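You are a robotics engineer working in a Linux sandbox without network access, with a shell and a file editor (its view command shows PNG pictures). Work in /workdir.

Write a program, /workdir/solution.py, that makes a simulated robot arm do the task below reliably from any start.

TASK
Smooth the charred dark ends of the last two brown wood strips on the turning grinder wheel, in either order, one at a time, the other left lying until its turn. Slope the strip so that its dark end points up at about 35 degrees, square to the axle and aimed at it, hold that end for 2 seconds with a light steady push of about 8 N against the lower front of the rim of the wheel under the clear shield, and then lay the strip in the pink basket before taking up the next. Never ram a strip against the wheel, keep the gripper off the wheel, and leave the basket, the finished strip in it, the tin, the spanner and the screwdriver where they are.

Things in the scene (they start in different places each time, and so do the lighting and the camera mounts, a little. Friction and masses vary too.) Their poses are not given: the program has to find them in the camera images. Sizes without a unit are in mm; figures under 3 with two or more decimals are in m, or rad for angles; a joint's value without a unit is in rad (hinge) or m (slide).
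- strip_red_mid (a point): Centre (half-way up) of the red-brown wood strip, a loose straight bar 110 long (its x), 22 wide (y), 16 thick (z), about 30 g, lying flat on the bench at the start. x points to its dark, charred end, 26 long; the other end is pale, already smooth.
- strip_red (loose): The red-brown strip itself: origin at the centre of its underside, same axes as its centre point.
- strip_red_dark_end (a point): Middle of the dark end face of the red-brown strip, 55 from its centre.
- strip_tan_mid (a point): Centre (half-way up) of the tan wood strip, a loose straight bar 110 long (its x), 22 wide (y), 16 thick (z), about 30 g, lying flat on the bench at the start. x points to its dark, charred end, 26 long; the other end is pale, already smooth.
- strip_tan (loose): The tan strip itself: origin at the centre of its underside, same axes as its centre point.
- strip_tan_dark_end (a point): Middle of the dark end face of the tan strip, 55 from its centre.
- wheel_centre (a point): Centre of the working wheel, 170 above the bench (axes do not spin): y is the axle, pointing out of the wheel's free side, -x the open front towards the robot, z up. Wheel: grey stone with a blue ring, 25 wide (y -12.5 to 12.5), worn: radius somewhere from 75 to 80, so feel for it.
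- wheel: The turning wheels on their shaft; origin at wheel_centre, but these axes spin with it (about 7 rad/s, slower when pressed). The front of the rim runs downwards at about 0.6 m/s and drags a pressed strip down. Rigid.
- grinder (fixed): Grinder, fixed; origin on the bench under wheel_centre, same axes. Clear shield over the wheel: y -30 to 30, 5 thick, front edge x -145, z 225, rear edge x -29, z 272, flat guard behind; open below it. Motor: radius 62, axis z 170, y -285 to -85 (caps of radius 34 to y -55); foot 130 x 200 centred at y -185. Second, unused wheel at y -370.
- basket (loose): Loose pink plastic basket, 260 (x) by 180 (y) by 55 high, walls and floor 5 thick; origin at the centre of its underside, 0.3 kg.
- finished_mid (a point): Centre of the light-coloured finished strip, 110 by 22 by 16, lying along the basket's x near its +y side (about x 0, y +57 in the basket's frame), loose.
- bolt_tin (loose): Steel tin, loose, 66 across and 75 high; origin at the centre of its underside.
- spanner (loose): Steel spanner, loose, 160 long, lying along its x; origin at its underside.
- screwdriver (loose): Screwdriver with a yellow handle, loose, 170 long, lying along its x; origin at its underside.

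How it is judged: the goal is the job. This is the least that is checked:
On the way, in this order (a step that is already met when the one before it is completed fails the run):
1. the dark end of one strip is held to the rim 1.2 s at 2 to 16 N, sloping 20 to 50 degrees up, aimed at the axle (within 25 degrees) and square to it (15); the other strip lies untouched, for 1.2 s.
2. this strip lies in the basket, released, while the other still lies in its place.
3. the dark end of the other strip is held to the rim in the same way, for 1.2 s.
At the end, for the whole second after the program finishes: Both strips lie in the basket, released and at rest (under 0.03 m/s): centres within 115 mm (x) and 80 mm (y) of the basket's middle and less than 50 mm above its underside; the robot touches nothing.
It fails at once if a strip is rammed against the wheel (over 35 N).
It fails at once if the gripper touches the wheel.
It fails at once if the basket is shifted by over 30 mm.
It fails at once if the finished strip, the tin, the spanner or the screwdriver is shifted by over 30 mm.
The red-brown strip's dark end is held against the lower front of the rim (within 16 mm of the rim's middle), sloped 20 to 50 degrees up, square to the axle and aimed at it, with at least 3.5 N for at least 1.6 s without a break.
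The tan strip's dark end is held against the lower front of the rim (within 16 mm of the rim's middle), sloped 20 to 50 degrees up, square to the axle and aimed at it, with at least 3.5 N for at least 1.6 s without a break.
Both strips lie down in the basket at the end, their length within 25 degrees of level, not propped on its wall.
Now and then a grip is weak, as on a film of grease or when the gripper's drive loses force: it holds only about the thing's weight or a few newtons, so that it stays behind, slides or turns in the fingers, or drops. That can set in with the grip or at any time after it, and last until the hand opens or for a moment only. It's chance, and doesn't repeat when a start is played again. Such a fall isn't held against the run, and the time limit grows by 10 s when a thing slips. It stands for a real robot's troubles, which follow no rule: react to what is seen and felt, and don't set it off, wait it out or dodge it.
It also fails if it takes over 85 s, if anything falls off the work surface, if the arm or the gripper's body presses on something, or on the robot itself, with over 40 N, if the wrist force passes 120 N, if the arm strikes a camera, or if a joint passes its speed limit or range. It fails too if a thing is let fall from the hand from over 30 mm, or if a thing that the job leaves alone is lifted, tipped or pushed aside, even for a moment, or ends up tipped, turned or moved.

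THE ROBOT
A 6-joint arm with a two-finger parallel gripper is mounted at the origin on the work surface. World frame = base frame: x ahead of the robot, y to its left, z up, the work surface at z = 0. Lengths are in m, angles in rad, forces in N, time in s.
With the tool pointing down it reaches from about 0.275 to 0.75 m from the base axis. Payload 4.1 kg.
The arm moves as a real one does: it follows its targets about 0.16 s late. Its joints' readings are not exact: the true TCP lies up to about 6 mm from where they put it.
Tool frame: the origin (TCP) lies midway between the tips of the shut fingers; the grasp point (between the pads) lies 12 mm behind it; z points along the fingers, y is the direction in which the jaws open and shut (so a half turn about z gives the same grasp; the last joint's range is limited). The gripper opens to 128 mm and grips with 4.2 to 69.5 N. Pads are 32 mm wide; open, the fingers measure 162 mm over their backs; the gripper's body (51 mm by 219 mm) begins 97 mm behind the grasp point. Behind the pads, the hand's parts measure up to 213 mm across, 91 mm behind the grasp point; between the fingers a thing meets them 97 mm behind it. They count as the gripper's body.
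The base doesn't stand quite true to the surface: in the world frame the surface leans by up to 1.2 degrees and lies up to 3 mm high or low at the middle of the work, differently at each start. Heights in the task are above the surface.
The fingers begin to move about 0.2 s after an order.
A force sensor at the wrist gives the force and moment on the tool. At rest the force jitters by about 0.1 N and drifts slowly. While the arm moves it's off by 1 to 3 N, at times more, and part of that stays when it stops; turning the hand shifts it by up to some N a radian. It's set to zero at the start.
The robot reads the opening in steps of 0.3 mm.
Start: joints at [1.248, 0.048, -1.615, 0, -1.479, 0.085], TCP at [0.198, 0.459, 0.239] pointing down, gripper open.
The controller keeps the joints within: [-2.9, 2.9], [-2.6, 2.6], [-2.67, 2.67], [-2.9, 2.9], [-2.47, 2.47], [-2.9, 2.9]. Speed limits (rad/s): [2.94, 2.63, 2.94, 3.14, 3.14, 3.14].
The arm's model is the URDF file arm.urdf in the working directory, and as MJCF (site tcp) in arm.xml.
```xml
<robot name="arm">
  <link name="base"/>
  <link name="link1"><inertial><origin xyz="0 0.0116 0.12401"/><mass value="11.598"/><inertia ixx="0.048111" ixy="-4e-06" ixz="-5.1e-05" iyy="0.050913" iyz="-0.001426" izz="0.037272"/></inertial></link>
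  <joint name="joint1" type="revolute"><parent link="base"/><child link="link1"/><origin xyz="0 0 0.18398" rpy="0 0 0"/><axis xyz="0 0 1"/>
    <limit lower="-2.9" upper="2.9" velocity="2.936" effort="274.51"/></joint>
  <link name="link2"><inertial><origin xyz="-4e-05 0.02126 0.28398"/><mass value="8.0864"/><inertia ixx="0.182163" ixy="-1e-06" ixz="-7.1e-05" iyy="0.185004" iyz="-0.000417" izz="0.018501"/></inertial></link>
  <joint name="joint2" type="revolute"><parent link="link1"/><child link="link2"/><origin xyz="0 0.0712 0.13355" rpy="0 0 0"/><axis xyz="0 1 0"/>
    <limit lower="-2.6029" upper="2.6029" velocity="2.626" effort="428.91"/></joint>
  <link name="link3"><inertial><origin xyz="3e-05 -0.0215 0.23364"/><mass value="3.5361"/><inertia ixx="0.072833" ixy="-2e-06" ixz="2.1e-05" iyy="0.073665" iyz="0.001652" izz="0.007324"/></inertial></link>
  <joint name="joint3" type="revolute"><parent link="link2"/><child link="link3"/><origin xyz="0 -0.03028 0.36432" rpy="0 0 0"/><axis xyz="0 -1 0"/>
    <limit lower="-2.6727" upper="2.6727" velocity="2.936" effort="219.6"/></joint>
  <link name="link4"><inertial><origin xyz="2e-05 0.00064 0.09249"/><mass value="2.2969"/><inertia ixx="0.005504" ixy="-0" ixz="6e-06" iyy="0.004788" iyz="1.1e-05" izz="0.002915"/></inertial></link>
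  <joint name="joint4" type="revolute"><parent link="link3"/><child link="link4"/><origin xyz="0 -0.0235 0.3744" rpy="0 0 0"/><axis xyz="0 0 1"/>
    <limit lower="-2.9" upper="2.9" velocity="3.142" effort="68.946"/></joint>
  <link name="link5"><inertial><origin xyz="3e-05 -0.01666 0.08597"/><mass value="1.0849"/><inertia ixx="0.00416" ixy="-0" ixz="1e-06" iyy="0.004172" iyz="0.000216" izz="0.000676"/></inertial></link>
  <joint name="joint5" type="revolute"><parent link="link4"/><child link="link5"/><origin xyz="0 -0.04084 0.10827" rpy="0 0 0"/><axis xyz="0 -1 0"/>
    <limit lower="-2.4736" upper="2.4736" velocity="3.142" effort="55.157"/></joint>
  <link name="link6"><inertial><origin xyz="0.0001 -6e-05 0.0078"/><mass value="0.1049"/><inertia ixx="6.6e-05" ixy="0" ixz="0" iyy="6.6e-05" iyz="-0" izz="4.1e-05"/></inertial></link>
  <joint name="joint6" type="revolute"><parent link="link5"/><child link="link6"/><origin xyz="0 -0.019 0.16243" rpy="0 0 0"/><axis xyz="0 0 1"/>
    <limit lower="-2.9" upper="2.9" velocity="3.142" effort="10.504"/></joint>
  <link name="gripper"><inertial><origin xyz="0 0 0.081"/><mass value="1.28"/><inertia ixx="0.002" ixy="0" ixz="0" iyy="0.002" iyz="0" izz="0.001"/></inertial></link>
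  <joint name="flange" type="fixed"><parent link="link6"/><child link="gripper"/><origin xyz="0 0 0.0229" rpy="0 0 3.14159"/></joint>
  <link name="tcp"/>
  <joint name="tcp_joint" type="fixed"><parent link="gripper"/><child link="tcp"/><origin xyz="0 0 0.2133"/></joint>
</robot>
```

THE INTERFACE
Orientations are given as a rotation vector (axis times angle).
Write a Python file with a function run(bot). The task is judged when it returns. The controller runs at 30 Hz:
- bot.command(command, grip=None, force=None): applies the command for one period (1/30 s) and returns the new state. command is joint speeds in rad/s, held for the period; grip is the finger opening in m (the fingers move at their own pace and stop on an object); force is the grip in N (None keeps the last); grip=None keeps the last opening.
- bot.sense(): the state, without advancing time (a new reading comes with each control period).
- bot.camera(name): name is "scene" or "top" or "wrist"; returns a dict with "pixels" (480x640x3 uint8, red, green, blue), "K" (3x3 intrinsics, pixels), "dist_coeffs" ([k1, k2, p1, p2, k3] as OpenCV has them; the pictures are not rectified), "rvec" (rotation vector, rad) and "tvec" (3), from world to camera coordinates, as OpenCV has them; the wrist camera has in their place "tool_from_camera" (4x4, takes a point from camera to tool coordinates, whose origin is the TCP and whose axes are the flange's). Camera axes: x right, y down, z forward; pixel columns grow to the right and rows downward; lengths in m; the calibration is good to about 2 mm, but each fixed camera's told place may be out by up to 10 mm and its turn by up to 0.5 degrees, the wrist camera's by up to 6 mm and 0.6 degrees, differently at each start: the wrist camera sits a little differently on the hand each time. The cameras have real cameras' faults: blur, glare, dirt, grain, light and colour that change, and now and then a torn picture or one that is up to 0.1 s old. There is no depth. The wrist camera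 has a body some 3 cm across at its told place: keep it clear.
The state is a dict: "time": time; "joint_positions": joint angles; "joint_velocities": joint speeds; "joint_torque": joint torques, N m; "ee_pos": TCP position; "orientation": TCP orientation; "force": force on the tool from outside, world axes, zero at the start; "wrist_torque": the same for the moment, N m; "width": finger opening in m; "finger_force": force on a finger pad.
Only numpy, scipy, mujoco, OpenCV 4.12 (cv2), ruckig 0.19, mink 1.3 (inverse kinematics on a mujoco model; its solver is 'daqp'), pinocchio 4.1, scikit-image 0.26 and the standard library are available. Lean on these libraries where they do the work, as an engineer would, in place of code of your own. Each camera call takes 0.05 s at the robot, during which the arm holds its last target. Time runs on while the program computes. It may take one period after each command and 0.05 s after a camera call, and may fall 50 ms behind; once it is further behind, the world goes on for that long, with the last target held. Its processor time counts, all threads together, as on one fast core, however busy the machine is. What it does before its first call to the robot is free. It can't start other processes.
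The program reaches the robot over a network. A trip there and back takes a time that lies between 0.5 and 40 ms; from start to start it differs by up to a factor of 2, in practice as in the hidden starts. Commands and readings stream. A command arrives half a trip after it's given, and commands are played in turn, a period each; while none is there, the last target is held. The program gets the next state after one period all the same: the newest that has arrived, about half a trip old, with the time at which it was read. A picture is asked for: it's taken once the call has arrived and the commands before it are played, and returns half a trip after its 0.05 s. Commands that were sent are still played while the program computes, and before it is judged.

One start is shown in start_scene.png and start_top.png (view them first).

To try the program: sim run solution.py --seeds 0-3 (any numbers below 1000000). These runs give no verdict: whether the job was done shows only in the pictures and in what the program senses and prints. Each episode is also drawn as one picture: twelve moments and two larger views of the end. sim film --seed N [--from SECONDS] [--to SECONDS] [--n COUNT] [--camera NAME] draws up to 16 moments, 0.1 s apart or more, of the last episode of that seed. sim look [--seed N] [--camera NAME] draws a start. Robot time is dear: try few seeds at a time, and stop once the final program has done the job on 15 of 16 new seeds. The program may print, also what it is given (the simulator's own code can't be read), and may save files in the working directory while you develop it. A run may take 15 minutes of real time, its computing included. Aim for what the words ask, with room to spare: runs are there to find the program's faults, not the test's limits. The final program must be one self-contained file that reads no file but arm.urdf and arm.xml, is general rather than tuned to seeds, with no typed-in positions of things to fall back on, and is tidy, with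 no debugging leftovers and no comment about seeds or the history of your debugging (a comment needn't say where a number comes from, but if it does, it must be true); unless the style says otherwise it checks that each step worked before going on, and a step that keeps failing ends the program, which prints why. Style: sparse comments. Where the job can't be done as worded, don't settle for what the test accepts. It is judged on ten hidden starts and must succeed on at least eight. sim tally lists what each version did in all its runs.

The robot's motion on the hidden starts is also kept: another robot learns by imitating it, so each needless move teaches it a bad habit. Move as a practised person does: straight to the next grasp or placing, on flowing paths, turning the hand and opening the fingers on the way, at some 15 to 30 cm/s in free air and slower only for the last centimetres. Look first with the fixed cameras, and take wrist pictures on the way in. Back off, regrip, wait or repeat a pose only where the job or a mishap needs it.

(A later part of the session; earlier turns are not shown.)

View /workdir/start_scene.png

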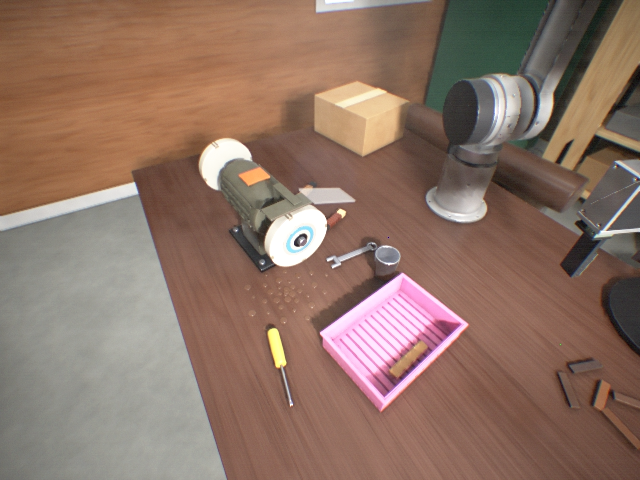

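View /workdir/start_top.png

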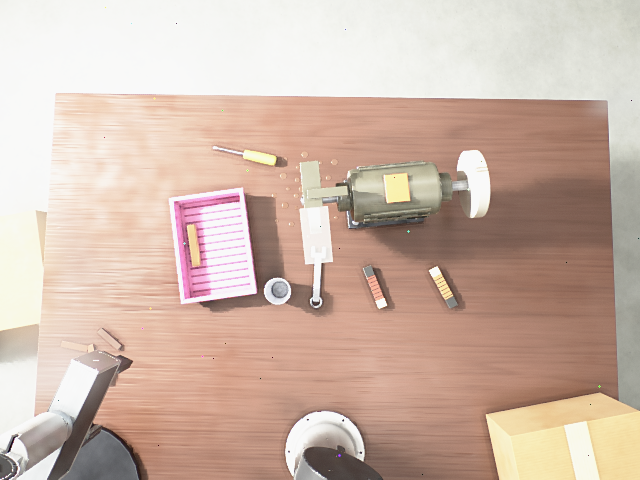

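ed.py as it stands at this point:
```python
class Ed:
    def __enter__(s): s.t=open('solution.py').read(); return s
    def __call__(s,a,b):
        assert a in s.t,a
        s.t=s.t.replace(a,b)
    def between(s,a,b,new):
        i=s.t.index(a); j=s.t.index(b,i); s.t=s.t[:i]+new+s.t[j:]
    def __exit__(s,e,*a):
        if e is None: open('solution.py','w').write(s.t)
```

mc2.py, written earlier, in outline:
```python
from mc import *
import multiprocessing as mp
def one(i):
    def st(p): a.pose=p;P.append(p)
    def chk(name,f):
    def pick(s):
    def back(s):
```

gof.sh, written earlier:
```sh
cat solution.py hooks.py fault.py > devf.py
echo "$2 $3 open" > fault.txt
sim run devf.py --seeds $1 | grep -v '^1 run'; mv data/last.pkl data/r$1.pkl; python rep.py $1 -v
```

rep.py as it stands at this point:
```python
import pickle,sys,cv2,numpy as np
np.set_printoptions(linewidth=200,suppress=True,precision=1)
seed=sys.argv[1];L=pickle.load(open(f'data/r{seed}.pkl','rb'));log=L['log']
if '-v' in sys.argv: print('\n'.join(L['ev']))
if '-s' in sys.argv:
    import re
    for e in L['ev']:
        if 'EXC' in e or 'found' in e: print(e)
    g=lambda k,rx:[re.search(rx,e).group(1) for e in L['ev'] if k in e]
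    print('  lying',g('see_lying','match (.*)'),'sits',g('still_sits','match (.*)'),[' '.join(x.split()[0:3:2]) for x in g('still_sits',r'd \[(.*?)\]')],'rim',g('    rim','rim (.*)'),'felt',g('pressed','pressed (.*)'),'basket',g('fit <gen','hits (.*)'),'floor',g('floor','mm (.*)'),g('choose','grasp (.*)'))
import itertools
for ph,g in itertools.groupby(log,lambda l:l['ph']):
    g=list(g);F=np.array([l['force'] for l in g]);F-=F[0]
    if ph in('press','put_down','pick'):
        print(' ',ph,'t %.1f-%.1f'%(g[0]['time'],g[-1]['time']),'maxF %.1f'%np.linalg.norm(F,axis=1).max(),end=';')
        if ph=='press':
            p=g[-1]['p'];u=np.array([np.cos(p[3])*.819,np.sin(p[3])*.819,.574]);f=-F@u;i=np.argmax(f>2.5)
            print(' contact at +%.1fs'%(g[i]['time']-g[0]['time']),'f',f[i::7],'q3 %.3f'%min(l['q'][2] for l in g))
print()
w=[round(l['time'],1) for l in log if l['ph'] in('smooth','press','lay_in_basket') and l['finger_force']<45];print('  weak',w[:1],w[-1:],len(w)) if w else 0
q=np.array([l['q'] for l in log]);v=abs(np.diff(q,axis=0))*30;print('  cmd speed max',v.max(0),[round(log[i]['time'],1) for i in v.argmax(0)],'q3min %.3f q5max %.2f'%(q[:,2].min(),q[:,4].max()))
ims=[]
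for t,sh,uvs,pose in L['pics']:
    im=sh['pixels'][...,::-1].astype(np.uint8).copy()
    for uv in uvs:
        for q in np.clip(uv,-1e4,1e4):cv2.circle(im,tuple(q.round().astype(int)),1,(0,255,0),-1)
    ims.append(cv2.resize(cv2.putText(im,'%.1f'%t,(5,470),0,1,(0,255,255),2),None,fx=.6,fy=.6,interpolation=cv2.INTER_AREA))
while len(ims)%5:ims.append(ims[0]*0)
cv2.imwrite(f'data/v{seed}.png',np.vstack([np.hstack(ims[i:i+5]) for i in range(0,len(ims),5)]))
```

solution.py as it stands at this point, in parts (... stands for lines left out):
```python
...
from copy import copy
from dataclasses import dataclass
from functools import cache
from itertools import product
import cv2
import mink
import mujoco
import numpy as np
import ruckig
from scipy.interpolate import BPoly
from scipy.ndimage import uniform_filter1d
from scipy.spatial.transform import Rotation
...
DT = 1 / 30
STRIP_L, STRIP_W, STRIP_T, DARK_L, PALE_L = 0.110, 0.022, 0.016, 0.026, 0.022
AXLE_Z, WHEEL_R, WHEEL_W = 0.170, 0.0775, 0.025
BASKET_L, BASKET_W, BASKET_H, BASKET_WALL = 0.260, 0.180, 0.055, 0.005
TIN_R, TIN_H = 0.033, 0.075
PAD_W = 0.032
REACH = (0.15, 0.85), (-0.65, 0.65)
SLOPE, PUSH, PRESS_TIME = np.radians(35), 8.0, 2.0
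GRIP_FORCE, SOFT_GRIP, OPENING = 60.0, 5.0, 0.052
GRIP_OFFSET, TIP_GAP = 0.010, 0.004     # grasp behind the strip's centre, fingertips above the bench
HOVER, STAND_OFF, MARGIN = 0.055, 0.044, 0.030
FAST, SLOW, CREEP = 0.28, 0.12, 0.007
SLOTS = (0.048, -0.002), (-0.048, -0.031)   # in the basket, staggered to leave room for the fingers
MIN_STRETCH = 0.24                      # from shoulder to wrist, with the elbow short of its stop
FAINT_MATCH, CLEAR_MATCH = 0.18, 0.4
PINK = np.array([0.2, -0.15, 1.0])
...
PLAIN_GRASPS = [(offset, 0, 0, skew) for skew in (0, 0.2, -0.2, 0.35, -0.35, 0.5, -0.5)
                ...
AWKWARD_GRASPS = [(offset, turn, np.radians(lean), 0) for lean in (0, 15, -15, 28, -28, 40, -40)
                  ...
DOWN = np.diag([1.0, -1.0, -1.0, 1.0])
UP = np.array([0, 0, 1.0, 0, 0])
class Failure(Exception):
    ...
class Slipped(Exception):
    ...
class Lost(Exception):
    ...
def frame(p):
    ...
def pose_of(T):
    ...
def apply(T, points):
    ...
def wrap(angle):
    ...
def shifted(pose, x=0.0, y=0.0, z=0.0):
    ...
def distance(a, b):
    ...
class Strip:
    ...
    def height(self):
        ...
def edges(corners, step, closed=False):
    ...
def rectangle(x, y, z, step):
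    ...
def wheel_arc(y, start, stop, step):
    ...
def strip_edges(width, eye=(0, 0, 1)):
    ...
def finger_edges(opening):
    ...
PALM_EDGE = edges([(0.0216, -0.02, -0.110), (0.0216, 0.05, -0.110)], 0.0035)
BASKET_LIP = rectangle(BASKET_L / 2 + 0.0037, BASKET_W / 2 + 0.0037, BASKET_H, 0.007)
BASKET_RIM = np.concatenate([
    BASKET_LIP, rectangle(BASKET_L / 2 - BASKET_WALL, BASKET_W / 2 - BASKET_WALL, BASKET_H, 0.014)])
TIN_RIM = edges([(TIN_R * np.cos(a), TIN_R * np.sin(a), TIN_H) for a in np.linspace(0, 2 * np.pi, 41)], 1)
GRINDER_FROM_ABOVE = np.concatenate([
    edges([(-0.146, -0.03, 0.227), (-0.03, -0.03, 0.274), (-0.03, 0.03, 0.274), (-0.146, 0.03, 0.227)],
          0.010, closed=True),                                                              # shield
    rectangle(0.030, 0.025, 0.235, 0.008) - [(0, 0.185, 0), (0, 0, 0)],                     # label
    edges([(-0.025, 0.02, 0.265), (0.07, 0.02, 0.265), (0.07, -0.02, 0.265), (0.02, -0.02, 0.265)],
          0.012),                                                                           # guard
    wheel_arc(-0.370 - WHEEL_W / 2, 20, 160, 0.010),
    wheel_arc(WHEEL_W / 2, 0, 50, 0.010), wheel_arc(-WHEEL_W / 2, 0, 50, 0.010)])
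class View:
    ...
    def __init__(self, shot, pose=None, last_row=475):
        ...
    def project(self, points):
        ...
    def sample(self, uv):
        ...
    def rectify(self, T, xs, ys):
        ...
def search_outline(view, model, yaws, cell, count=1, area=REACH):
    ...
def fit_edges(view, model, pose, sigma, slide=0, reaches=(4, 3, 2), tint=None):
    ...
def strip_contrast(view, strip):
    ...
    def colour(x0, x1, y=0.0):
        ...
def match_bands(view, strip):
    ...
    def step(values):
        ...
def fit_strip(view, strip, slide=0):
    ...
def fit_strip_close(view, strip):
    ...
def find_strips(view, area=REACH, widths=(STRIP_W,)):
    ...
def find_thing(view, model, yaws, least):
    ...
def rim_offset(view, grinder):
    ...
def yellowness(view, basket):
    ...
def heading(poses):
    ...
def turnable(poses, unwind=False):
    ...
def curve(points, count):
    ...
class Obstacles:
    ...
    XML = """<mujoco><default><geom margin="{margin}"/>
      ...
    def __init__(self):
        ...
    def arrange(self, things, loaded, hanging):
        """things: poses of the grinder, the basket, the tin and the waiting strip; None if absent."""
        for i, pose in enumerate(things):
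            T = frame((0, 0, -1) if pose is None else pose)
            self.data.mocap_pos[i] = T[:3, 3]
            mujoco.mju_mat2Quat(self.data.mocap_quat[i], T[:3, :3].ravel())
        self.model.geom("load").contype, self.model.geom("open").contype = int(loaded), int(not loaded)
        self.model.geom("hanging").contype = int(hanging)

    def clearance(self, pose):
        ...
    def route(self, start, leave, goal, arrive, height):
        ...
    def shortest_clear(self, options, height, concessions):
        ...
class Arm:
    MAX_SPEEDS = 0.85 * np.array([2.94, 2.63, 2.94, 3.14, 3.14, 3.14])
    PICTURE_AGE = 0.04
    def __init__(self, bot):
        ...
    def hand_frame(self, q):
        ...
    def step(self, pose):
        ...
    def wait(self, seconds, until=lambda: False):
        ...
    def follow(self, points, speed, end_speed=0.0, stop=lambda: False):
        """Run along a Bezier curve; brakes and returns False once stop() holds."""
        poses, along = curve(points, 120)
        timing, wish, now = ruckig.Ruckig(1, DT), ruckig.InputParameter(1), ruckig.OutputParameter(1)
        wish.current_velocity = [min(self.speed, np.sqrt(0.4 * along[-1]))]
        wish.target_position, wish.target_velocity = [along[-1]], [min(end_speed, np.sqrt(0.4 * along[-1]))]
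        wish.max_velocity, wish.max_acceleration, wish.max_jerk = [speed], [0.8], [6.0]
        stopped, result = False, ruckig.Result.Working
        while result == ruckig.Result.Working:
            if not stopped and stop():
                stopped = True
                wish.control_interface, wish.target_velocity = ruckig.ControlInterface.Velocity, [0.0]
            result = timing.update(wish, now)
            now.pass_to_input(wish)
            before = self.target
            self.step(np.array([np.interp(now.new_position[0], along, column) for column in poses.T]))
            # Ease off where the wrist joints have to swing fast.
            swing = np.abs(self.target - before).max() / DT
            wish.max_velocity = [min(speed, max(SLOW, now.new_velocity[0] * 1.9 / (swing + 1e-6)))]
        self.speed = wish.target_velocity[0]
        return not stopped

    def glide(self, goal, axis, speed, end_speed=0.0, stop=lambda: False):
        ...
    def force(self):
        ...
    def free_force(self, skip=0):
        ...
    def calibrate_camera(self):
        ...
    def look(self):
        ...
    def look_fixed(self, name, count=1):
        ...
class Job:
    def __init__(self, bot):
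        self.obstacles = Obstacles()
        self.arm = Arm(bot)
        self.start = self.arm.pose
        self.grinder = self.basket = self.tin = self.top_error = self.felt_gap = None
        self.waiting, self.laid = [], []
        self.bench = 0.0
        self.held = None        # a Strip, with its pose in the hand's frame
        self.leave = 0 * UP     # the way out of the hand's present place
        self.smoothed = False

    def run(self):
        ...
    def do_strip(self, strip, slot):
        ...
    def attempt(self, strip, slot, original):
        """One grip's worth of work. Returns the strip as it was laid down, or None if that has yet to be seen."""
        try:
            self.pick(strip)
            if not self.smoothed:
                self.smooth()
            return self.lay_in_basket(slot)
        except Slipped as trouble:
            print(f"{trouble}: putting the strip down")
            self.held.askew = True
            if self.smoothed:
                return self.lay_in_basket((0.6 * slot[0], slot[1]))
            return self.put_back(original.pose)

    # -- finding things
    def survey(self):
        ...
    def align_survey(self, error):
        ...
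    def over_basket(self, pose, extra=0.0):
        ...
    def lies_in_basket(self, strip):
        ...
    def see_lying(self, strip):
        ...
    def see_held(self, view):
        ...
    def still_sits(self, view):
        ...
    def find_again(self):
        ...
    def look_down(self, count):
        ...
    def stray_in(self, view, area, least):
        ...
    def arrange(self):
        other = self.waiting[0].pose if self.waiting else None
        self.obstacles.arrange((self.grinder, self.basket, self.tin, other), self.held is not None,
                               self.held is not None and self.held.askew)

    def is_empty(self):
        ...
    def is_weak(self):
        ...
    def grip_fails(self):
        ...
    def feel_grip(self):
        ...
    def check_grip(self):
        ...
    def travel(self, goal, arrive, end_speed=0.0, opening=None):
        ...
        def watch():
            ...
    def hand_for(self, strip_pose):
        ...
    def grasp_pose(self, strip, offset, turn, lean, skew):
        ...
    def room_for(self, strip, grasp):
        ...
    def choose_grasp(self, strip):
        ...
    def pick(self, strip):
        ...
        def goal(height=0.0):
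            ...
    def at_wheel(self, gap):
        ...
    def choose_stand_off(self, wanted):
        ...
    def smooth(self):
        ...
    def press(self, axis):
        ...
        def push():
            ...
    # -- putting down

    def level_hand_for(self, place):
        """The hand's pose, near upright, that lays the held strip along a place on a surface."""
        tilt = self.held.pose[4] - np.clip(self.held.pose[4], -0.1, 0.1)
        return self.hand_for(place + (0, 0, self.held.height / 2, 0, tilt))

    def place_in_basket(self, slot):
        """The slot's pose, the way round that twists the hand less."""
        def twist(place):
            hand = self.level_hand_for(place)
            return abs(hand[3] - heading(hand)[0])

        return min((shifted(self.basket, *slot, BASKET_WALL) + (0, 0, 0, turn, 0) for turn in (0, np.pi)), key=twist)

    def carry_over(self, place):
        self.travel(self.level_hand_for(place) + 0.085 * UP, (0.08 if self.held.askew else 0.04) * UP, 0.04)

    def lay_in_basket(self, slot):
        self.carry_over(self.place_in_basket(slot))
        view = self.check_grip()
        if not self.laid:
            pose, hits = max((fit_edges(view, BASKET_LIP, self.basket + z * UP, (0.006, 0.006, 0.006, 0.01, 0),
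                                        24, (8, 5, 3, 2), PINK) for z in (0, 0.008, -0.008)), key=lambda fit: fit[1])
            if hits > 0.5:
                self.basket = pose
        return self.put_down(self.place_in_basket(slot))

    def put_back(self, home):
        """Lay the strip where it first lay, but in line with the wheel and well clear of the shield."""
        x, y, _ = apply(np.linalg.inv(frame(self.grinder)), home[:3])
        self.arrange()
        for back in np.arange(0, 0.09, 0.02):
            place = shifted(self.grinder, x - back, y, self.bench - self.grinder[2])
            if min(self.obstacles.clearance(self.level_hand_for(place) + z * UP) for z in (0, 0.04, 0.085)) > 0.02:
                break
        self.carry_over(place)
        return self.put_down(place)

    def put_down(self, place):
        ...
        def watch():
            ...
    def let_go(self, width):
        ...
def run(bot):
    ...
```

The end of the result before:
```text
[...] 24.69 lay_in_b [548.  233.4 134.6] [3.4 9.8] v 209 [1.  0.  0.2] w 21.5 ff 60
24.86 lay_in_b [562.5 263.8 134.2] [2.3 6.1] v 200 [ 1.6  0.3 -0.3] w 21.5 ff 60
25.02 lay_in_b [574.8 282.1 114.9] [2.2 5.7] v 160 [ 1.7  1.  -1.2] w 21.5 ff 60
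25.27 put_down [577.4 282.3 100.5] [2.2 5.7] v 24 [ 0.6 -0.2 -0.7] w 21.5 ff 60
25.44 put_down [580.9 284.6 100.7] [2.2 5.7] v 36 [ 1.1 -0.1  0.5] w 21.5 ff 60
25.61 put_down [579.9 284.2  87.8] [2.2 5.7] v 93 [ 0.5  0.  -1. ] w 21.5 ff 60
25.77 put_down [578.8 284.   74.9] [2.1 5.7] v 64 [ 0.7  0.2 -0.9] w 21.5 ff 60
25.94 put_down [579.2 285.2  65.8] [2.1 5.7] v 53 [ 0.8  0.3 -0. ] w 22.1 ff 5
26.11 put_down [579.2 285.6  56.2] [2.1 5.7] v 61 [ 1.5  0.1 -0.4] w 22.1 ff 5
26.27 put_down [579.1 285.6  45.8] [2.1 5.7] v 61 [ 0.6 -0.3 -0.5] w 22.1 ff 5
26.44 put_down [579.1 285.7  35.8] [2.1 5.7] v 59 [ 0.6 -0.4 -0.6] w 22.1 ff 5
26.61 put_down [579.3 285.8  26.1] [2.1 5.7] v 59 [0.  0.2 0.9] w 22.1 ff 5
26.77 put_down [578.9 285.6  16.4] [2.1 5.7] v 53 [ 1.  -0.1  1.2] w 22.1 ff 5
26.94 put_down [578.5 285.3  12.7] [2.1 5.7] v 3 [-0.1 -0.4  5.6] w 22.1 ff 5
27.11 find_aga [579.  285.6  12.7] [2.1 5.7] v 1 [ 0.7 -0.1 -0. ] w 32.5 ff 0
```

```bash
cd /workdir && python - <<'E'
from ed import Ed
with Ed() as r:
    r("        while result == ruckig.Result.Working:\n","        while result == ruckig.Result.Working and wish.current_position[0] < along[-1]:\n")
    r("""            wish.max_velocity = [min(speed, max(SLOW, now.new_velocity[0] * 1.9 / (swing + 1e-6)))]
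""","""            if along[-1] - now.new_position[0] > 0.03:
                wish.max_velocity = [min(speed, max(SLOW, now.new_velocity[0] * 1.9 / (swing + 1e-6)))]
""")
    r("        other = self.waiting[0].pose if self.waiting else None\n","        other = next((strip.pose for strip in self.waiting + self.laid), None)\n")
    r("the tin and the waiting strip; None","the tin and the other strip; None")
    r.between("    def place_in_basket(self, slot):","    def carry_over",'''    def place_in_basket(self, slot):
        """The slot's pose, the way round that twists the hand less; another place if a strip has fallen there."""
        def twist(place):
            hand = self.level_hand_for(place)
            return abs(hand[3] - heading(hand)[0])

        def room(place):
            return self.obstacles.clearance(self.level_hand_for(place))

        self.arrange()
        places = [min((shifted(self.basket, *xy, BASKET_WALL) + (0, 0, 0, turn, 0) for turn in (0, np.pi)), key=twist)
                  for xy in (slot, *product((-0.055, 0, 0.055), (-0.04, -0.02, 0)))]
        place = places[0] if room(places[0]) > 0.003 else max(places, key=room)
        return place if room(place) > 0.003 else place + STRIP_T * UP

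''')
    r("        if not self.laid:\n","        if not self.basket_seen_close:\n")
    r("                self.basket = pose\n","                self.basket, self.basket_seen_close = pose, True\n")
    r("        self.smoothed = False\n\n    def run","        self.smoothed = self.basket_seen_close = False\n\n    def run")
E
sed -n '/def put_down/,$p' solution.py
cat > t33.py <<'E'
import pickle
from solution import *
np.set_printoptions(linewidth=200,suppress=True,precision=4)
L=pickle.load(open('data/r33.pkl','rb'))
for t,sh,uv,pose in L['pics']:
    if 27<t<29 and 'rvec' not in sh:
        v=View(sh,pose.copy(),370);print(t,pose[:3,3]);cv2.imwrite('z1.png',sh['pixels'][...,::-1])
        for bench in (0.0028,0.008,0.012):
            v=View(sh,pose.copy(),370);v.pose[2,3]-=bench
            print([(s.pose,s.width,s.score) for s in find_strips(v,[(.38,.78),(.08,.48)],(STRIP_W,STRIP_T))])
E
python t33.py
```

View /workdir/z1.png

```text
    def put_down(self, place):
        """Lower the strip on to the surface and let go. In a soft grip it yields as it lands, and turns level.

        Returns the strip if it is then seen lying between the fingers.
        """
        arm, held, free = self.arm, self.held, self.arm.free_force()
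        goal, speed, soften_at = self.level_hand_for(place) + 0.001 * UP, SLOW, 0.025
        seated = not (held.askew or held.dropped or abs(held.pose[4]) > 0.1)
        if not seated:
            goal[2], speed, soften_at = place[2] + TIP_GAP + 0.001, 0.06, 0.05

        def watch():
            load = arm.force()[2] - free[2]
            if arm.pose[2] < goal[2] + soften_at or load > 5:
                arm.grip_force = SOFT_GRIP
            return self.is_empty() or load > 18

        arm.glide(goal, -UP[:3], speed, stop=watch)
        laid = Strip(pose_of(frame(arm.pose) @ frame(held.pose)) * (1, 1, 1, 1, 0), held.width)
        self.let_go(held.width)
        self.leave = 0.1 * UP
        for _ in range(2 * seated):
            pose, match = fit_strip_close(arm.look(), laid)
            if match > FAINT_MATCH and distance(pose, laid.pose) < 0.01:
                return Strip(pose, held.width)
        return None

    def let_go(self, width):
        self.arm.grip, self.held = width + 0.014, None
        if not self.arm.wait(1.0, lambda: self.arm.state["width"] > width + 0.005):
            raise Failure("the fingers do not open")


def run(bot):
    job = Job(bot)
    try:
        job.run()
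    except Failure as reason:
        print(f"stopped: {reason}")
    job.arm.wait(0.2)
28.2917 [0.6319 0.2743 0.2633]
[(array([ 0.5778,  0.2855,  0.008 ,  0.0325, -0.    ]), 0.022, np.float64(0.4952533547021046))]
[(array([0.5784, 0.2852, 0.008 , 0.0256, 0.    ]), 0.022, np.float64(0.5726446910657099)), (array([ 0.596 ,  0.378 ,  0.011 ,  0.0333, -0.    ]), 0.016, np.float64(0.37856773153066553)), (array([ 0.5046,  0.167 ,  0.011 , -1.5809,  0.    ]), 0.016, np.float64(0.36933073607106837))]
[(array([ 0.5786,  0.2849,  0.008 ,  0.0223, -0.    ]), 0.022, np.float64(0.6826178712891283))]
```

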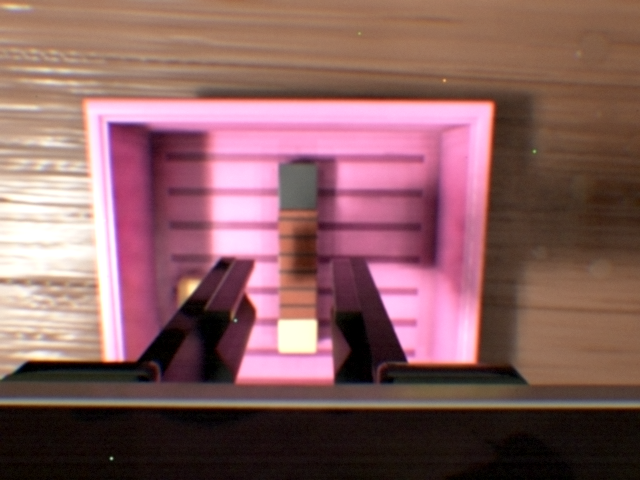

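```bash
cd /workdir && python - <<'E'
from ed import Ed
with Ed() as r:
    r("        return self.put_down(self.place_in_basket(slot))\n",'''        laid = self.put_down(self.place_in_basket(slot))
        laid.pose[2] = self.basket[2] + BASKET_WALL + laid.height / 2
        for _ in range(2):
            pose, match = fit_strip_close(self.arm.look(), laid)
            if match > FAINT_MATCH and distance(pose, laid.pose) < 0.02:
                return Strip(pose, laid.width)
        return None
''')
    r("    def lay_in_basket(self, slot):\n",'    def lay_in_basket(self, slot):\n        """Returns the strip if it is then seen lying between the fingers."""\n')
    r("        self.carry_over(place)\n        return self.put_down(place)","        self.carry_over(place)\n        self.put_down(place)")
    r("            return self.put_back(original.pose)\n","            self.put_back(original.pose)\n            return None\n")
    r("        Returns the strip if it is then seen lying between the fingers.\n        \"\"\"","        Returns the strip as it should now lie.\n        \"\"\"")
    r("""        seated = not (held.askew or held.dropped or abs(held.pose[4]) > 0.1)
        if not seated:
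""","""        if held.askew or held.dropped or abs(held.pose[4]) > 0.1:
""")
    r.between("        laid = Strip(pose_of(frame(arm.pose) @ frame(held.pose))","    def let_go",'''        self.let_go(held.width)
        self.leave = 0.1 * UP
        return Strip(pose_of(frame(arm.pose) @ frame(held.pose)) * (1, 1, 1, 1, 0), held.width)

''')
E
sed -i "s/            if n=='put_down' and r:.*//" hooks.py; sed -i "s/g('floor','mm (.\*)')/g('bands lay_in',r'd (.*?\\\\])')/" rep.py
cat > tf.py <<'E'
from mc2 import *
# does any move run backwards or linger at its end?
worst=[]
f0=Arm.follow
def f(s,pts,speed,end_speed=0.,stop=lambda:False):
    P=[];st=s.step
    def g(p):P.append(p);st(p)
    s.step=g;r=f0(s,pts,speed,end_speed,stop);s.step=st
    d=np.linalg.norm((np.array(P)-P[-1])*(1,1,1,.14,.3),axis=1);worst.append(((d<.002).sum(),np.linalg.norm((P[-1]-turnable(pts[-1]))[:3])*1e3));return r
Arm.follow=f
for i in range(25):
    j=scene(i);a=j.arm;j.grip_fails=lambda:False
    for slot in SLOTS:
        s=j.waiting.pop(0);j.arrange();g,room=j.choose_grasp(s);gp=turnable(j.grasp_pose(s,*g),True)
        j.travel(shifted(gp,z=HOVER),.04*UP,.03);a.glide(gp,UP[:3],.12);j.held=Strip(np.array([.01,0,.004,0,0]));j.leave=.08*UP
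        b=np.r_[frame(j.grinder)[:3, :3] @ (-0.04, 0, 0.01), 0, -0.1];j.travel(j.at_wheel(.044),b,.04);ax=frame(a.pose)[:3,0];a.glide(j.at_wheel(.01),ax,.07,CREEP);a.speed=0;a.glide(j.at_wheel(.02),ax,.12,.08);j.leave=b
        p=j.place_in_basket(slot);j.carry_over(p);a.glide(j.level_hand_for(p),UP[:3],.12);j.laid.append(Strip(p+.008*UP));j.held=None;j.leave=.1*UP
w=np.array(worst);print(np.bincount(w[:,0].astype(int)),w[:,1].max())
E
python tf.py; bash gof.sh 34 lay_in_basket 1.3| grep -v 'fit <gen'
```

```text
[  0   0 122  78 100  50] 0.0
seed 34: ran (31.83 s, 0.53 s of it while the program computed)
  peaks (forces smoothed over 0.04 s; joint_speed as a share of its limit): {'wrist_N': 8.37, 'joint_speed': 0.59}
  printed:
    the hand is empty: looking for the strip
    strip 1 is smoothed and lies in the basket
    strip 2 is smoothed and lies in the basket
seed 34 drawn, picture: /workdir/pics/film_43_34.png
 0.00 survey
 0.00 pick
 0.00 choose_grasp ((0.01, 0, 0, 0), np.float64(0.03))
 3.66    bands see_lying d [  4.7   4.    0.  -18.5] p [ 0.4368 -0.1264  0.008   0.7102] match 0.84
 3.74    bands see_lying d [  4.2   4.5   0.  -15.5] p [ 0.4363 -0.1259  0.008   0.7132] match 0.84
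 4.88 smooth
 6.48    bands still_sits d [-0.4  0.1 -1.4  0. ] p [0.0096 0.0001 0.0026 0.    ] match 0.82
 6.48    rim 0.7
 6.48 press
11.28 pressed True felt -2.8
11.68 lay_in_basket
13.28 FAULT injected
13.68 EXC lay_in_basket Lost('the hand is empty')
13.68 find_again
14.17 found Strip(pose=array([ 0.4891,  0.3187,  0.008 ,  0.385 , -0.    ]), width=0.022, dropped=False, askew=False, score=np.float64(0.734161390429369))
14.17 pick
14.17 choose_grasp ((0.01, 0, 0, 0), np.float64(0.03))
17.95    bands see_lying d [ -0.2   0.5  -0.5 -31.3] p [ 0.4397 -0.269   0.0075 -2.8228] match 0.85
18.02    bands see_lying d [ -0.7   0.7   0.  -29.4] p [ 0.4392 -0.2687  0.008  -2.8209] match 0.84
19.16 smooth
21.94    bands still_sits d [ 0.6  0.  -0.4  0. ] p [0.0106 0.     0.0036 0.    ] match 0.87
21.94    rim -0.0
21.94 press
26.14 pressed True felt -2.6
26.54 lay_in_basket
28.29    bands still_sits d [ 0.   0.2 -1.8  0. ] p [0.01   0.0002 0.0022 0.    ] match 0.89
28.29 put_down
29.47    bands lay_in_basket d [ -0.7  -0.1  -1.2 -21.3] p [0.4609 0.2631 0.0134 0.4162] match 0.83
  pick t 0.7-4.9 maxF 1.8;  press t 6.5-11.3 maxF 8.6; contact at +2.5s f [2.6 6.3 8.  8.1 8.2 8.3 8.4 8.5 8.5 8.4] q3 -2.575
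  pick t 14.4-19.2 maxF 2.5;  press t 22.0-26.1 maxF 7.6; contact at +2.0s f [2.8 6.1 6.8 7.1 7.2 7.2 7.3 7.3 7.4 7.5] q3 -2.576
  put_down t 28.3-29.4 maxF 2.7;
  weak [13.3] [13.7] 13
  cmd speed max [0.8 1.  1.  1.  1.  2. ] [2.3, 13.2, 13.2, 21.3, 26.8, 21.3] q3min -2.639 q5max -0.45
```

```bash
cd /workdir && awk 'length>122{print FILENAME":"FNR": "length}' solution.py; python - <<'E'
import ast,re
s=open('solution.py').read();t=ast.parse(s)
names={n.name for n in ast.walk(t) if isinstance(n,(ast.FunctionDef,ast.ClassDef))}|{n.id for n in ast.walk(t) if isinstance(n,ast.Name) and isinstance(n.ctx,ast.Store)}|{a.asname or a.name for n in ast.walk(t) if isinstance(n,(ast.Import,ast.ImportFrom)) for a in n.names}
print([n for n in names if len(re.findall(r'\b'+n+r'\b',s))<2])
E
sed -n '/^class Job/,$p' solution.py
```

```text
solution.py:369: 124
solution.py:471: 123
solution.py:472: 125
solution.py:579: 126
solution.py:689: 128
solution.py:836: 128
[]
class Job:
    def __init__(self, bot):
        self.obstacles = Obstacles()
        self.arm = Arm(bot)
        self.start = self.arm.pose
        self.grinder = self.basket = self.tin = self.top_error = self.felt_gap = None
        self.waiting, self.laid = [], []
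        self.bench = 0.0
        self.held = None        # a Strip, with its pose in the hand's frame
        self.leave = 0 * UP     # the way out of the hand's present place
        self.smoothed = self.basket_seen_close = False

    def run(self):
        self.arm.calibrate_camera()
        self.survey()
        for number, slot in enumerate(SLOTS, 1):
            self.do_strip(self.waiting.pop(0), slot)
            print(f"strip {number} is smoothed and lies in the basket")
        if self.arm.pose[2] < self.bench + HOVER:
            self.arm.follow([self.arm.pose, self.arm.pose + 0.09 * UP], FAST)

    def do_strip(self, strip, slot):
        original, self.smoothed = strip, False
        for _ in range(6):
            try:
                strip = self.attempt(strip, slot, original)
            except Lost as trouble:
                print(f"{trouble}: looking for the strip")
                strip = None
            if strip is None:
                strip = self.find_again()
                strip.dropped = distance(strip.pose, original.pose) > 0.045
            if self.smoothed and self.lies_in_basket(strip):
                self.laid.append(strip)
                return
        raise Failure("the strip keeps getting away")

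    def attempt(self, strip, slot, original):
        """One grip's worth of work. Returns the strip as it was laid down, or None if that has yet to be seen."""
        try:
            self.pick(strip)
            if not self.smoothed:
                self.smooth()
            return self.lay_in_basket(slot)
        except Slipped as trouble:
            print(f"{trouble}: putting the strip down")
            self.held.askew = True
            if self.smoothed:
                return self.lay_in_basket((0.6 * slot[0], slot[1]))
            self.put_back(original.pose)
            return None

    # -- finding things

    def survey(self):
        for count, least in ((3, 0.55), (6, 0.45), (9, 0.35)):
            top = self.arm.look_fixed("top", count)
            self.grinder = find_thing(top, GRINDER_FROM_ABOVE, range(-50, 51, 2), least)
            self.basket = find_thing(top, BASKET_RIM, np.arange(-90, 90, 2.5), least)
            if self.grinder is None or self.basket is None:
                continue
            self.waiting = [s for s in find_strips(top) if not self.over_basket(s.pose, 0.03)][:2]
            if len(self.waiting) == 2:
                break
        else:
            raise Failure("the top camera does not show the grinder, the basket and two strips")
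        self.tin = find_thing(top, TIN_RIM, [0], 0.35)
        # A strip in a tight spot waits until the wrist camera has confirmed the survey.
        self.obstacles.arrange((self.grinder, self.basket, self.tin, None), False, False)
        self.waiting.sort(key=lambda strip: (self.room_for(strip, PLAIN_GRASPS[0]) < 0.014, distance(strip.pose, self.grinder)))
        views = top, self.arm.look_fixed("scene")
        self.basket = max((self.basket, self.basket + (0, 0, 0, np.pi, 0)),
                          key=lambda basket: sum(yellowness(view, basket) for view in views))

    def align_survey(self, error):
        """Move all that the top camera found by its error at the first strip."""
        self.top_error = error * (1, 1, 1, 0, 0)
        self.bench = error[2]
        for pose in (self.grinder, self.basket, self.tin, *(strip.pose for strip in self.waiting)):
            if pose is not None:
                pose += self.top_error

    def over_basket(self, pose, extra=0.0):
        x, y, _ = apply(np.linalg.inv(frame(self.basket)), pose[:3])
        return abs(x) < BASKET_L / 2 + extra and abs(y) < BASKET_W / 2 + extra

    def lies_in_basket(self, strip):
        ends = [shifted(strip.pose, x) for x in (-STRIP_L / 2, STRIP_L / 2)]
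        return all(self.over_basket(end) and end[2] < self.basket[2] + 0.04 for end in ends)

    def see_lying(self, strip):
        """The strip's pose and match from the wrist camera. A picture may be stale or torn, so two must agree."""
        seen = []
        for _ in range(6):
            pose, match = fit_strip_close(self.arm.look(), strip)
            if match > FAINT_MATCH:
                if any(np.abs(pose - other)[:3].max() < 0.003 for other in seen):
                    return pose, match
                seen.append(pose)
        raise Lost("the strip is not under the hand")

    def see_held(self, view):
        """The held strip's pose in the hand's frame, and its match."""
        view = copy(view)
        view.pose = self.arm.camera_in_hand
        return match_bands(view, self.held)

    def still_sits(self, view):
        """Whether the strip shows in the fingers as it was grasped. A turned one looks nearer or farther."""
        pose, match = self.see_held(view)
        x, _, z = apply(np.linalg.inv(frame(self.held.pose)), pose[:3])
        return match > FAINT_MATCH and abs(x) < 0.005 and abs(z) < 0.007

    def find_again(self):
        """Look for the strip: from where the hand is, and then with the arm out of the way."""
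        arm, self.held = self.arm, None
        arm.grip, arm.grip_force = STRIP_W + 0.014, GRIP_FORCE
        if arm.pose[2] < self.bench + HOVER:
            arm.follow([arm.pose, shifted(arm.pose, z=self.bench + HOVER + 0.005 - arm.pose[2])], SLOW)
        arm.wait(0.4)
        near = [(c - 0.2, c + 0.2) for c in arm.pose[:2]]
        strip = self.stray_in(arm.look(), near, 0.6) or self.stray_in(self.look_down(3), REACH, 0.65)
        if strip is None:
            self.travel(self.start, 0 * UP)
            arm.wait(0.2)
            strip = self.stray_in(self.look_down(6), REACH, 0.4) or self.stray_in(arm.look_fixed("scene", 3), REACH, 0.5)
        if strip is None:
            raise Failure("the strip is nowhere to be seen")
        return strip

    def look_down(self, count):
        view = self.arm.look_fixed("top", count)
        if self.top_error is not None:
            view.pose[:3, 3] += self.top_error[:3]
        return view

    def stray_in(self, view, area, least):
        """The clearest strip in the picture that is not accounted for, or None."""
        view.pose[2, 3] -= self.bench
        for strip in find_strips(view, area, (STRIP_W, STRIP_T)):
            strip.pose += self.bench * UP
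            known = any(distance(strip.pose, other.pose) < 0.018 for other in self.waiting + self.laid)
            if not known and strip.score > (0.6 if self.over_basket(strip.pose, 0.02) else least):
                return strip
        return None

    # -- moving

    def arrange(self):
        other = next((strip.pose for strip in self.waiting + self.laid), None)
        self.obstacles.arrange((self.grinder, self.basket, self.tin, other), self.held is not None,
                               self.held is not None and self.held.askew)

    def is_empty(self):
        return self.held is not None and self.arm.state["width"] < self.held.width - 0.006

    def is_weak(self):
        held = self.held
        return held is not None and not held.askew and self.arm.state["finger_force"] < 0.6 * GRIP_FORCE

    def grip_fails(self):
        return self.is_empty() or self.is_weak()

    def feel_grip(self):
        if self.is_empty():
            raise Lost("the hand is empty")
        if self.is_weak():
            raise Slipped("the grip is weak")

    def check_grip(self):
        """A wrist picture that shows the strip in its place between the fingers."""
        for _ in range(3):
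            self.feel_grip()
            view = self.arm.look()
            if self.held.askew or self.still_sits(view):
                return view
        raise Slipped("the strip has moved in the fingers")

    def travel(self, goal, arrive, end_speed=0.0, opening=None):
        """Move round the obstacles, setting the fingers once they are clear of where they were."""
        arm, start, askew = self.arm, self.arm.pose, self.held is not None and self.held.askew
        self.arrange()

        def watch():
            if opening and np.linalg.norm((arm.pose - start)[:3]) > 0.06:
                arm.grip = opening
            return self.grip_fails()

        while True:
            route = self.obstacles.route(arm.pose, self.leave, goal, arrive, self.bench + (0.09 if askew else 0.06))
            arrived = arm.follow(route, 0.18 if askew else FAST, end_speed, watch)
            self.leave = 0 * UP
            if arrived:
                return
            self.check_grip()
            arrive = arrive * min(1, np.linalg.norm((goal - arm.pose)[:3]) / 0.2)

    def hand_for(self, strip_pose):
        """The hand's pose that brings the held strip to a pose."""
        return turnable(pose_of(frame(strip_pose) @ np.linalg.inv(frame(self.held.pose))), unwind=True)

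    # -- picking up

    def grasp_pose(self, strip, offset, turn, lean, skew):
        pose = strip.pose.copy()
        if strip.dropped:
            flat = (self.basket[2] + BASKET_WALL if self.over_basket(pose) else self.bench) + strip.height / 2
            pose[2] = np.clip(pose[2], flat - 0.003, flat + 0.006)
        rise = TIP_GAP + PAD_W / 2 * abs(np.sin(lean)) - strip.height / 2
        return pose_of(frame(pose) @ frame((-offset, 0, rise, turn + skew, lean)))

    def room_for(self, strip, grasp):
        """The hand's least clearance on the way in; negative if the grasp cannot be made."""
        wanted = self.grasp_pose(strip, *grasp)
        pose = turnable(wanted, unwind=True)
        way_in = [shifted(pose, z=z) for z in np.linspace(0, HOVER, 6)]
        if heading(way_in)[1].min() < MIN_STRETCH or abs(wrap(pose[3] - wanted[3]) + grasp[3]) > max(0.3, abs(grasp[3]) + 0.01):
            return -1
        return min(map(self.obstacles.clearance, way_in))

    def choose_grasp(self, strip):
        """The plainest grasp that leaves room for the hand, and that room."""
        room = cache(lambda grasp: self.room_for(strip, grasp))
        for options, enough in ((PLAIN_GRASPS[:4], 0.014), (PLAIN_GRASPS, 0.009), (AWKWARD_GRASPS, 0.01),
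                                (PLAIN_GRASPS + AWKWARD_GRASPS, 0.003)):
            for grasp in options:
                if room(grasp) >= enough:
                    return grasp, room(grasp)
        raise Failure("there is no room for the hand at the strip")

    def pick(self, strip):
        arm = self.arm
        self.arrange()
        grasp, room = self.choose_grasp(strip)
        opening = (strip.width + 0.022 if strip.dropped else OPENING) + 0.025 * abs(grasp[3])
        planned = turnable(self.grasp_pose(strip, *grasp), unwind=True)
        axis = frame(planned)[:3, 2]

        def goal(height=0.0):
            # Where the last joint cannot turn far enough, the closing pads square the strip up.
            pose = self.grasp_pose(strip, *grasp)
            pose[3] = planned[3] + wrap(pose[3] - planned[3])
            return turnable(pose + np.r_[axis * height, 0, 0])

        if np.abs((arm.pose - goal(HOVER)) / (0.03, 0.03, 0.02, 0.2, 0.1)).max() > 1:
            # Until the wrist camera has confirmed the survey, keep the full margin from the grinder.
            shy = (MARGIN - room) * frame(self.grinder)[:3, 0] * (self.top_error is None)
            self.travel(goal(HOVER) - np.r_[shy, 0, 0], np.r_[axis * 0.04, 0, 0], 0.03, opening)
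        arm.grip, self.leave = opening, np.r_[axis * 0.08, 0, 0]
        surveyed = strip.pose
        strip.pose, match = self.see_lying(strip)
        # A faint picture does not give the height, and a dropped strip may lie against a tool: feel the way down.
        feel, free = match < CLEAR_MATCH or strip.dropped, arm.free_force()
        if not arm.glide(goal(0.005 * feel), axis, 0.07 if feel or grasp[2] else SLOW, CREEP * feel,
                         lambda: (arm.force() - free) @ axis > 8):
            arm.glide(shifted(arm.pose, z=0.005), axis, 0.05)
        elif feel:
            if arm.follow([arm.pose, goal(-0.014)], 0.004, stop=lambda: (arm.force() - arm.free_force(3)) @ axis > 4):
                arm.glide(goal(), axis, 0.05)
            else:
                strip.pose[2] += arm.pose[2] + 0.001 + TIP_GAP - goal()[2]
                arm.glide(shifted(arm.pose, z=0.003), axis, 0.05)
        if self.top_error is None:
            self.align_survey(strip.pose - surveyed)
        arm.grip, arm.grip_force = 0.0, GRIP_FORCE
        arm.wait(0.7, lambda: arm.state["finger_force"] > 0.6 * GRIP_FORCE)
        width = min((STRIP_W, STRIP_T), key=lambda w: abs(w - arm.state["width"]))
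        if abs(width - arm.state["width"]) > 0.004 or arm.state["finger_force"] < 0.6 * GRIP_FORCE:
            self.let_go(width)
            raise Lost("the fingers did not get a firm hold")
        x, _, z, yaw, pitch = pose_of(np.linalg.inv(frame(arm.pose)) @ frame(strip.pose))
        self.held = Strip(np.array([x, 0, z, grasp[1], pitch]), width, strip.dropped)
        if abs(wrap(yaw - grasp[1])) > 0.18:
            # Being squared up may shift the strip along its length.
            arm.wait(0.1)
            pose, match = self.see_held(arm.look())
            if match > FAINT_MATCH:
                self.held.pose[0] = pose[0]

    # -- grinding

    def at_wheel(self, gap):
        """The hand's pose with the strip aimed at the axle, its dark end `gap` short of the rim."""
        aim = frame(self.grinder) @ frame((0, 0, AXLE_Z, 0, SLOPE))
        return self.hand_for(pose_of(aim @ frame((-WHEEL_R - gap - STRIP_L / 2, 0, 0))))

    def choose_stand_off(self, wanted):
        """The gap from which to look at the wheel: as wanted, unless the tin or the elbow forbids."""
        self.arrange()
        for gap in np.arange(wanted, 0.02, -0.004):
            pose = self.at_wheel(gap)
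            if self.obstacles.clearance(pose) > 0.014 and heading(pose)[1] > MIN_STRETCH:
                return gap
        return 0.02

    def smooth(self):
        arm, (x, _, _, turn, pitch) = self.arm, self.held.pose
        if turn or abs(pitch) > 0.1 or not -0.003 < x < 0.033 or self.held.dropped:
            raise Slipped("this grip does not suit the wheel")
        stand_off = self.choose_stand_off(STAND_OFF + GRIP_OFFSET - x)
        outwards = np.r_[frame(self.grinder)[:3, :3] @ (-0.04, 0, 0.01), 0, -0.1]
        self.travel(self.at_wheel(stand_off), outwards, 0.04)
        self.leave = outwards
        offset = rim_offset(self.check_grip(), self.grinder)
        if offset is not None:
            self.grinder = shifted(self.grinder, y=offset)
        axis = frame(self.at_wheel(0) + self.held.pose * (0, 0, 0, 0, 1))[:3, 0]
        try:
            steady = self.press(axis)
        finally:
            arm.glide(self.at_wheel(0.02), axis, SLOW, 0.08)
        if not steady:
            arm.glide(self.at_wheel(stand_off), axis, SLOW)
            self.check_grip()
        self.smoothed = True

    def press(self, axis):
        """Feel for the rim and hold the push; returns False if the strip may have moved in the fingers."""
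        arm, free = self.arm, self.arm.free_force()
        expected = 0.0 if self.felt_gap is None else self.felt_gap
        gap = 0.010 if self.felt_gap is None else max(expected, 0) + 0.006

        def push():
            return (free - arm.force()) @ axis

        if arm.glide(self.at_wheel(gap), axis, 0.07, CREEP, lambda: push() > 6 or self.grip_fails()):
            free = arm.free_force()
        else:
            gap = (self.at_wheel(0) - arm.pose)[:3] @ axis
        arm.speed, touch, touching_for, held_for, steady = 0.0, gap, 0.0, 0.0, True
        while held_for < PRESS_TIME:
            self.feel_grip()
            if push() < 1.5 and steady and not held_for:
                gap, touch, touching_for = gap - CREEP * DT, gap, 0.0
                free = arm.free_force(skip=5)
            else:
                touching_for += DT
                # The arm is late, so the force goes on rising for a while before any correction is due.
                if touching_for > 0.2:
                    gap -= max(0.00025 * (PUSH - push()), -0.01) * DT
            if 0.75 * PUSH < push() < 1.5 * PUSH:
                held_for += DT
            elif held_for:
                held_for, steady = 0.0, False
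            if gap < max(expected - 0.013, touch - 0.003) or touching_for > 3 * PRESS_TIME:
                raise Slipped("the strip gives way at the rim")
            arm.step(self.at_wheel(gap))
        self.felt_gap = touch
        return steady and gap > max(expected - 0.009, touch - 0.0015)

    # -- putting down

    def level_hand_for(self, place):
        """The hand's pose, near upright, that lays the held strip along a place on a surface."""
        tilt = self.held.pose[4] - np.clip(self.held.pose[4], -0.1, 0.1)
        return self.hand_for(place + (0, 0, self.held.height / 2, 0, tilt))

    def place_in_basket(self, slot):
        """The slot's pose, the way round that twists the hand less; another place if a strip has fallen there."""
        def twist(place):
            hand = self.level_hand_for(place)
            return abs(hand[3] - heading(hand)[0])

        def room(place):
            return self.obstacles.clearance(self.level_hand_for(place))

        self.arrange()
        places = [min((shifted(self.basket, *xy, BASKET_WALL) + (0, 0, 0, turn, 0) for turn in (0, np.pi)), key=twist)
                  for xy in (slot, *product((-0.055, 0, 0.055), (-0.04, -0.02, 0)))]
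        place = places[0] if room(places[0]) > 0.003 else max(places, key=room)
        return place if room(place) > 0.003 else place + STRIP_T * UP

    def carry_over(self, place):
        self.travel(self.level_hand_for(place) + 0.085 * UP, (0.08 if self.held.askew else 0.04) * UP, 0.04)

    def lay_in_basket(self, slot):
        """Returns the strip if it is then seen lying between the fingers."""
        self.carry_over(self.place_in_basket(slot))
        view = self.check_grip()
        if not self.basket_seen_close:
            pose, hits = max((fit_edges(view, BASKET_LIP, self.basket + z * UP, (0.006, 0.006, 0.006, 0.01, 0),
                                        24, (8, 5, 3, 2), PINK) for z in (0, 0.008, -0.008)), key=lambda fit: fit[1])
            if hits > 0.5:
                self.basket, self.basket_seen_close = pose, True
        laid = self.put_down(self.place_in_basket(slot))
        laid.pose[2] = self.basket[2] + BASKET_WALL + laid.height / 2
        for _ in range(2):
            pose, match = fit_strip_close(self.arm.look(), laid)
            if match > FAINT_MATCH and distance(pose, laid.pose) < 0.02:
                return Strip(pose, laid.width)
        return None

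    def put_back(self, home):
        """Lay the strip where it first lay, but in line with the wheel and well clear of the shield."""
        x, y, _ = apply(np.linalg.inv(frame(self.grinder)), home[:3])
        self.arrange()
        for back in np.arange(0, 0.09, 0.02):
            place = shifted(self.grinder, x - back, y, self.bench - self.grinder[2])
            if min(self.obstacles.clearance(self.level_hand_for(place) + z * UP) for z in (0, 0.04, 0.085)) > 0.02:
                break
        self.carry_over(place)
        self.put_down(place)

    def put_down(self, place):
        """Lower the strip on to the surface and let go. In a soft grip it yields as it lands, and turns level.

        Returns the strip as it should now lie.
        """
        arm, held, free = self.arm, self.held, self.arm.free_force()
        goal, speed, soften_at = self.level_hand_for(place) + 0.001 * UP, SLOW, 0.025
        if held.askew or held.dropped or abs(held.pose[4]) > 0.1:
            goal[2], speed, soften_at = place[2] + TIP_GAP + 0.001, 0.06, 0.05

        def watch():
            load = arm.force()[2] - free[2]
            if arm.pose[2] < goal[2] + soften_at or load > 5:
                arm.grip_force = SOFT_GRIP
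            return self.is_empty() or load > 18

        arm.glide(goal, -UP[:3], speed, stop=watch)
        self.let_go(held.width)
        self.leave = 0.1 * UP
        return Strip(pose_of(frame(arm.pose) @ frame(held.pose)) * (1, 1, 1, 1, 0), held.width)

    def let_go(self, width):
        self.arm.grip, self.held = width + 0.014, None
        if not self.arm.wait(1.0, lambda: self.arm.state["width"] > width + 0.005):
            raise Failure("the fingers do not open")


def run(bot):
    job = Job(bot)
    try:
        job.run()
    except Failure as reason:
        print(f"stopped: {reason}")
    job.arm.wait(0.2)
```

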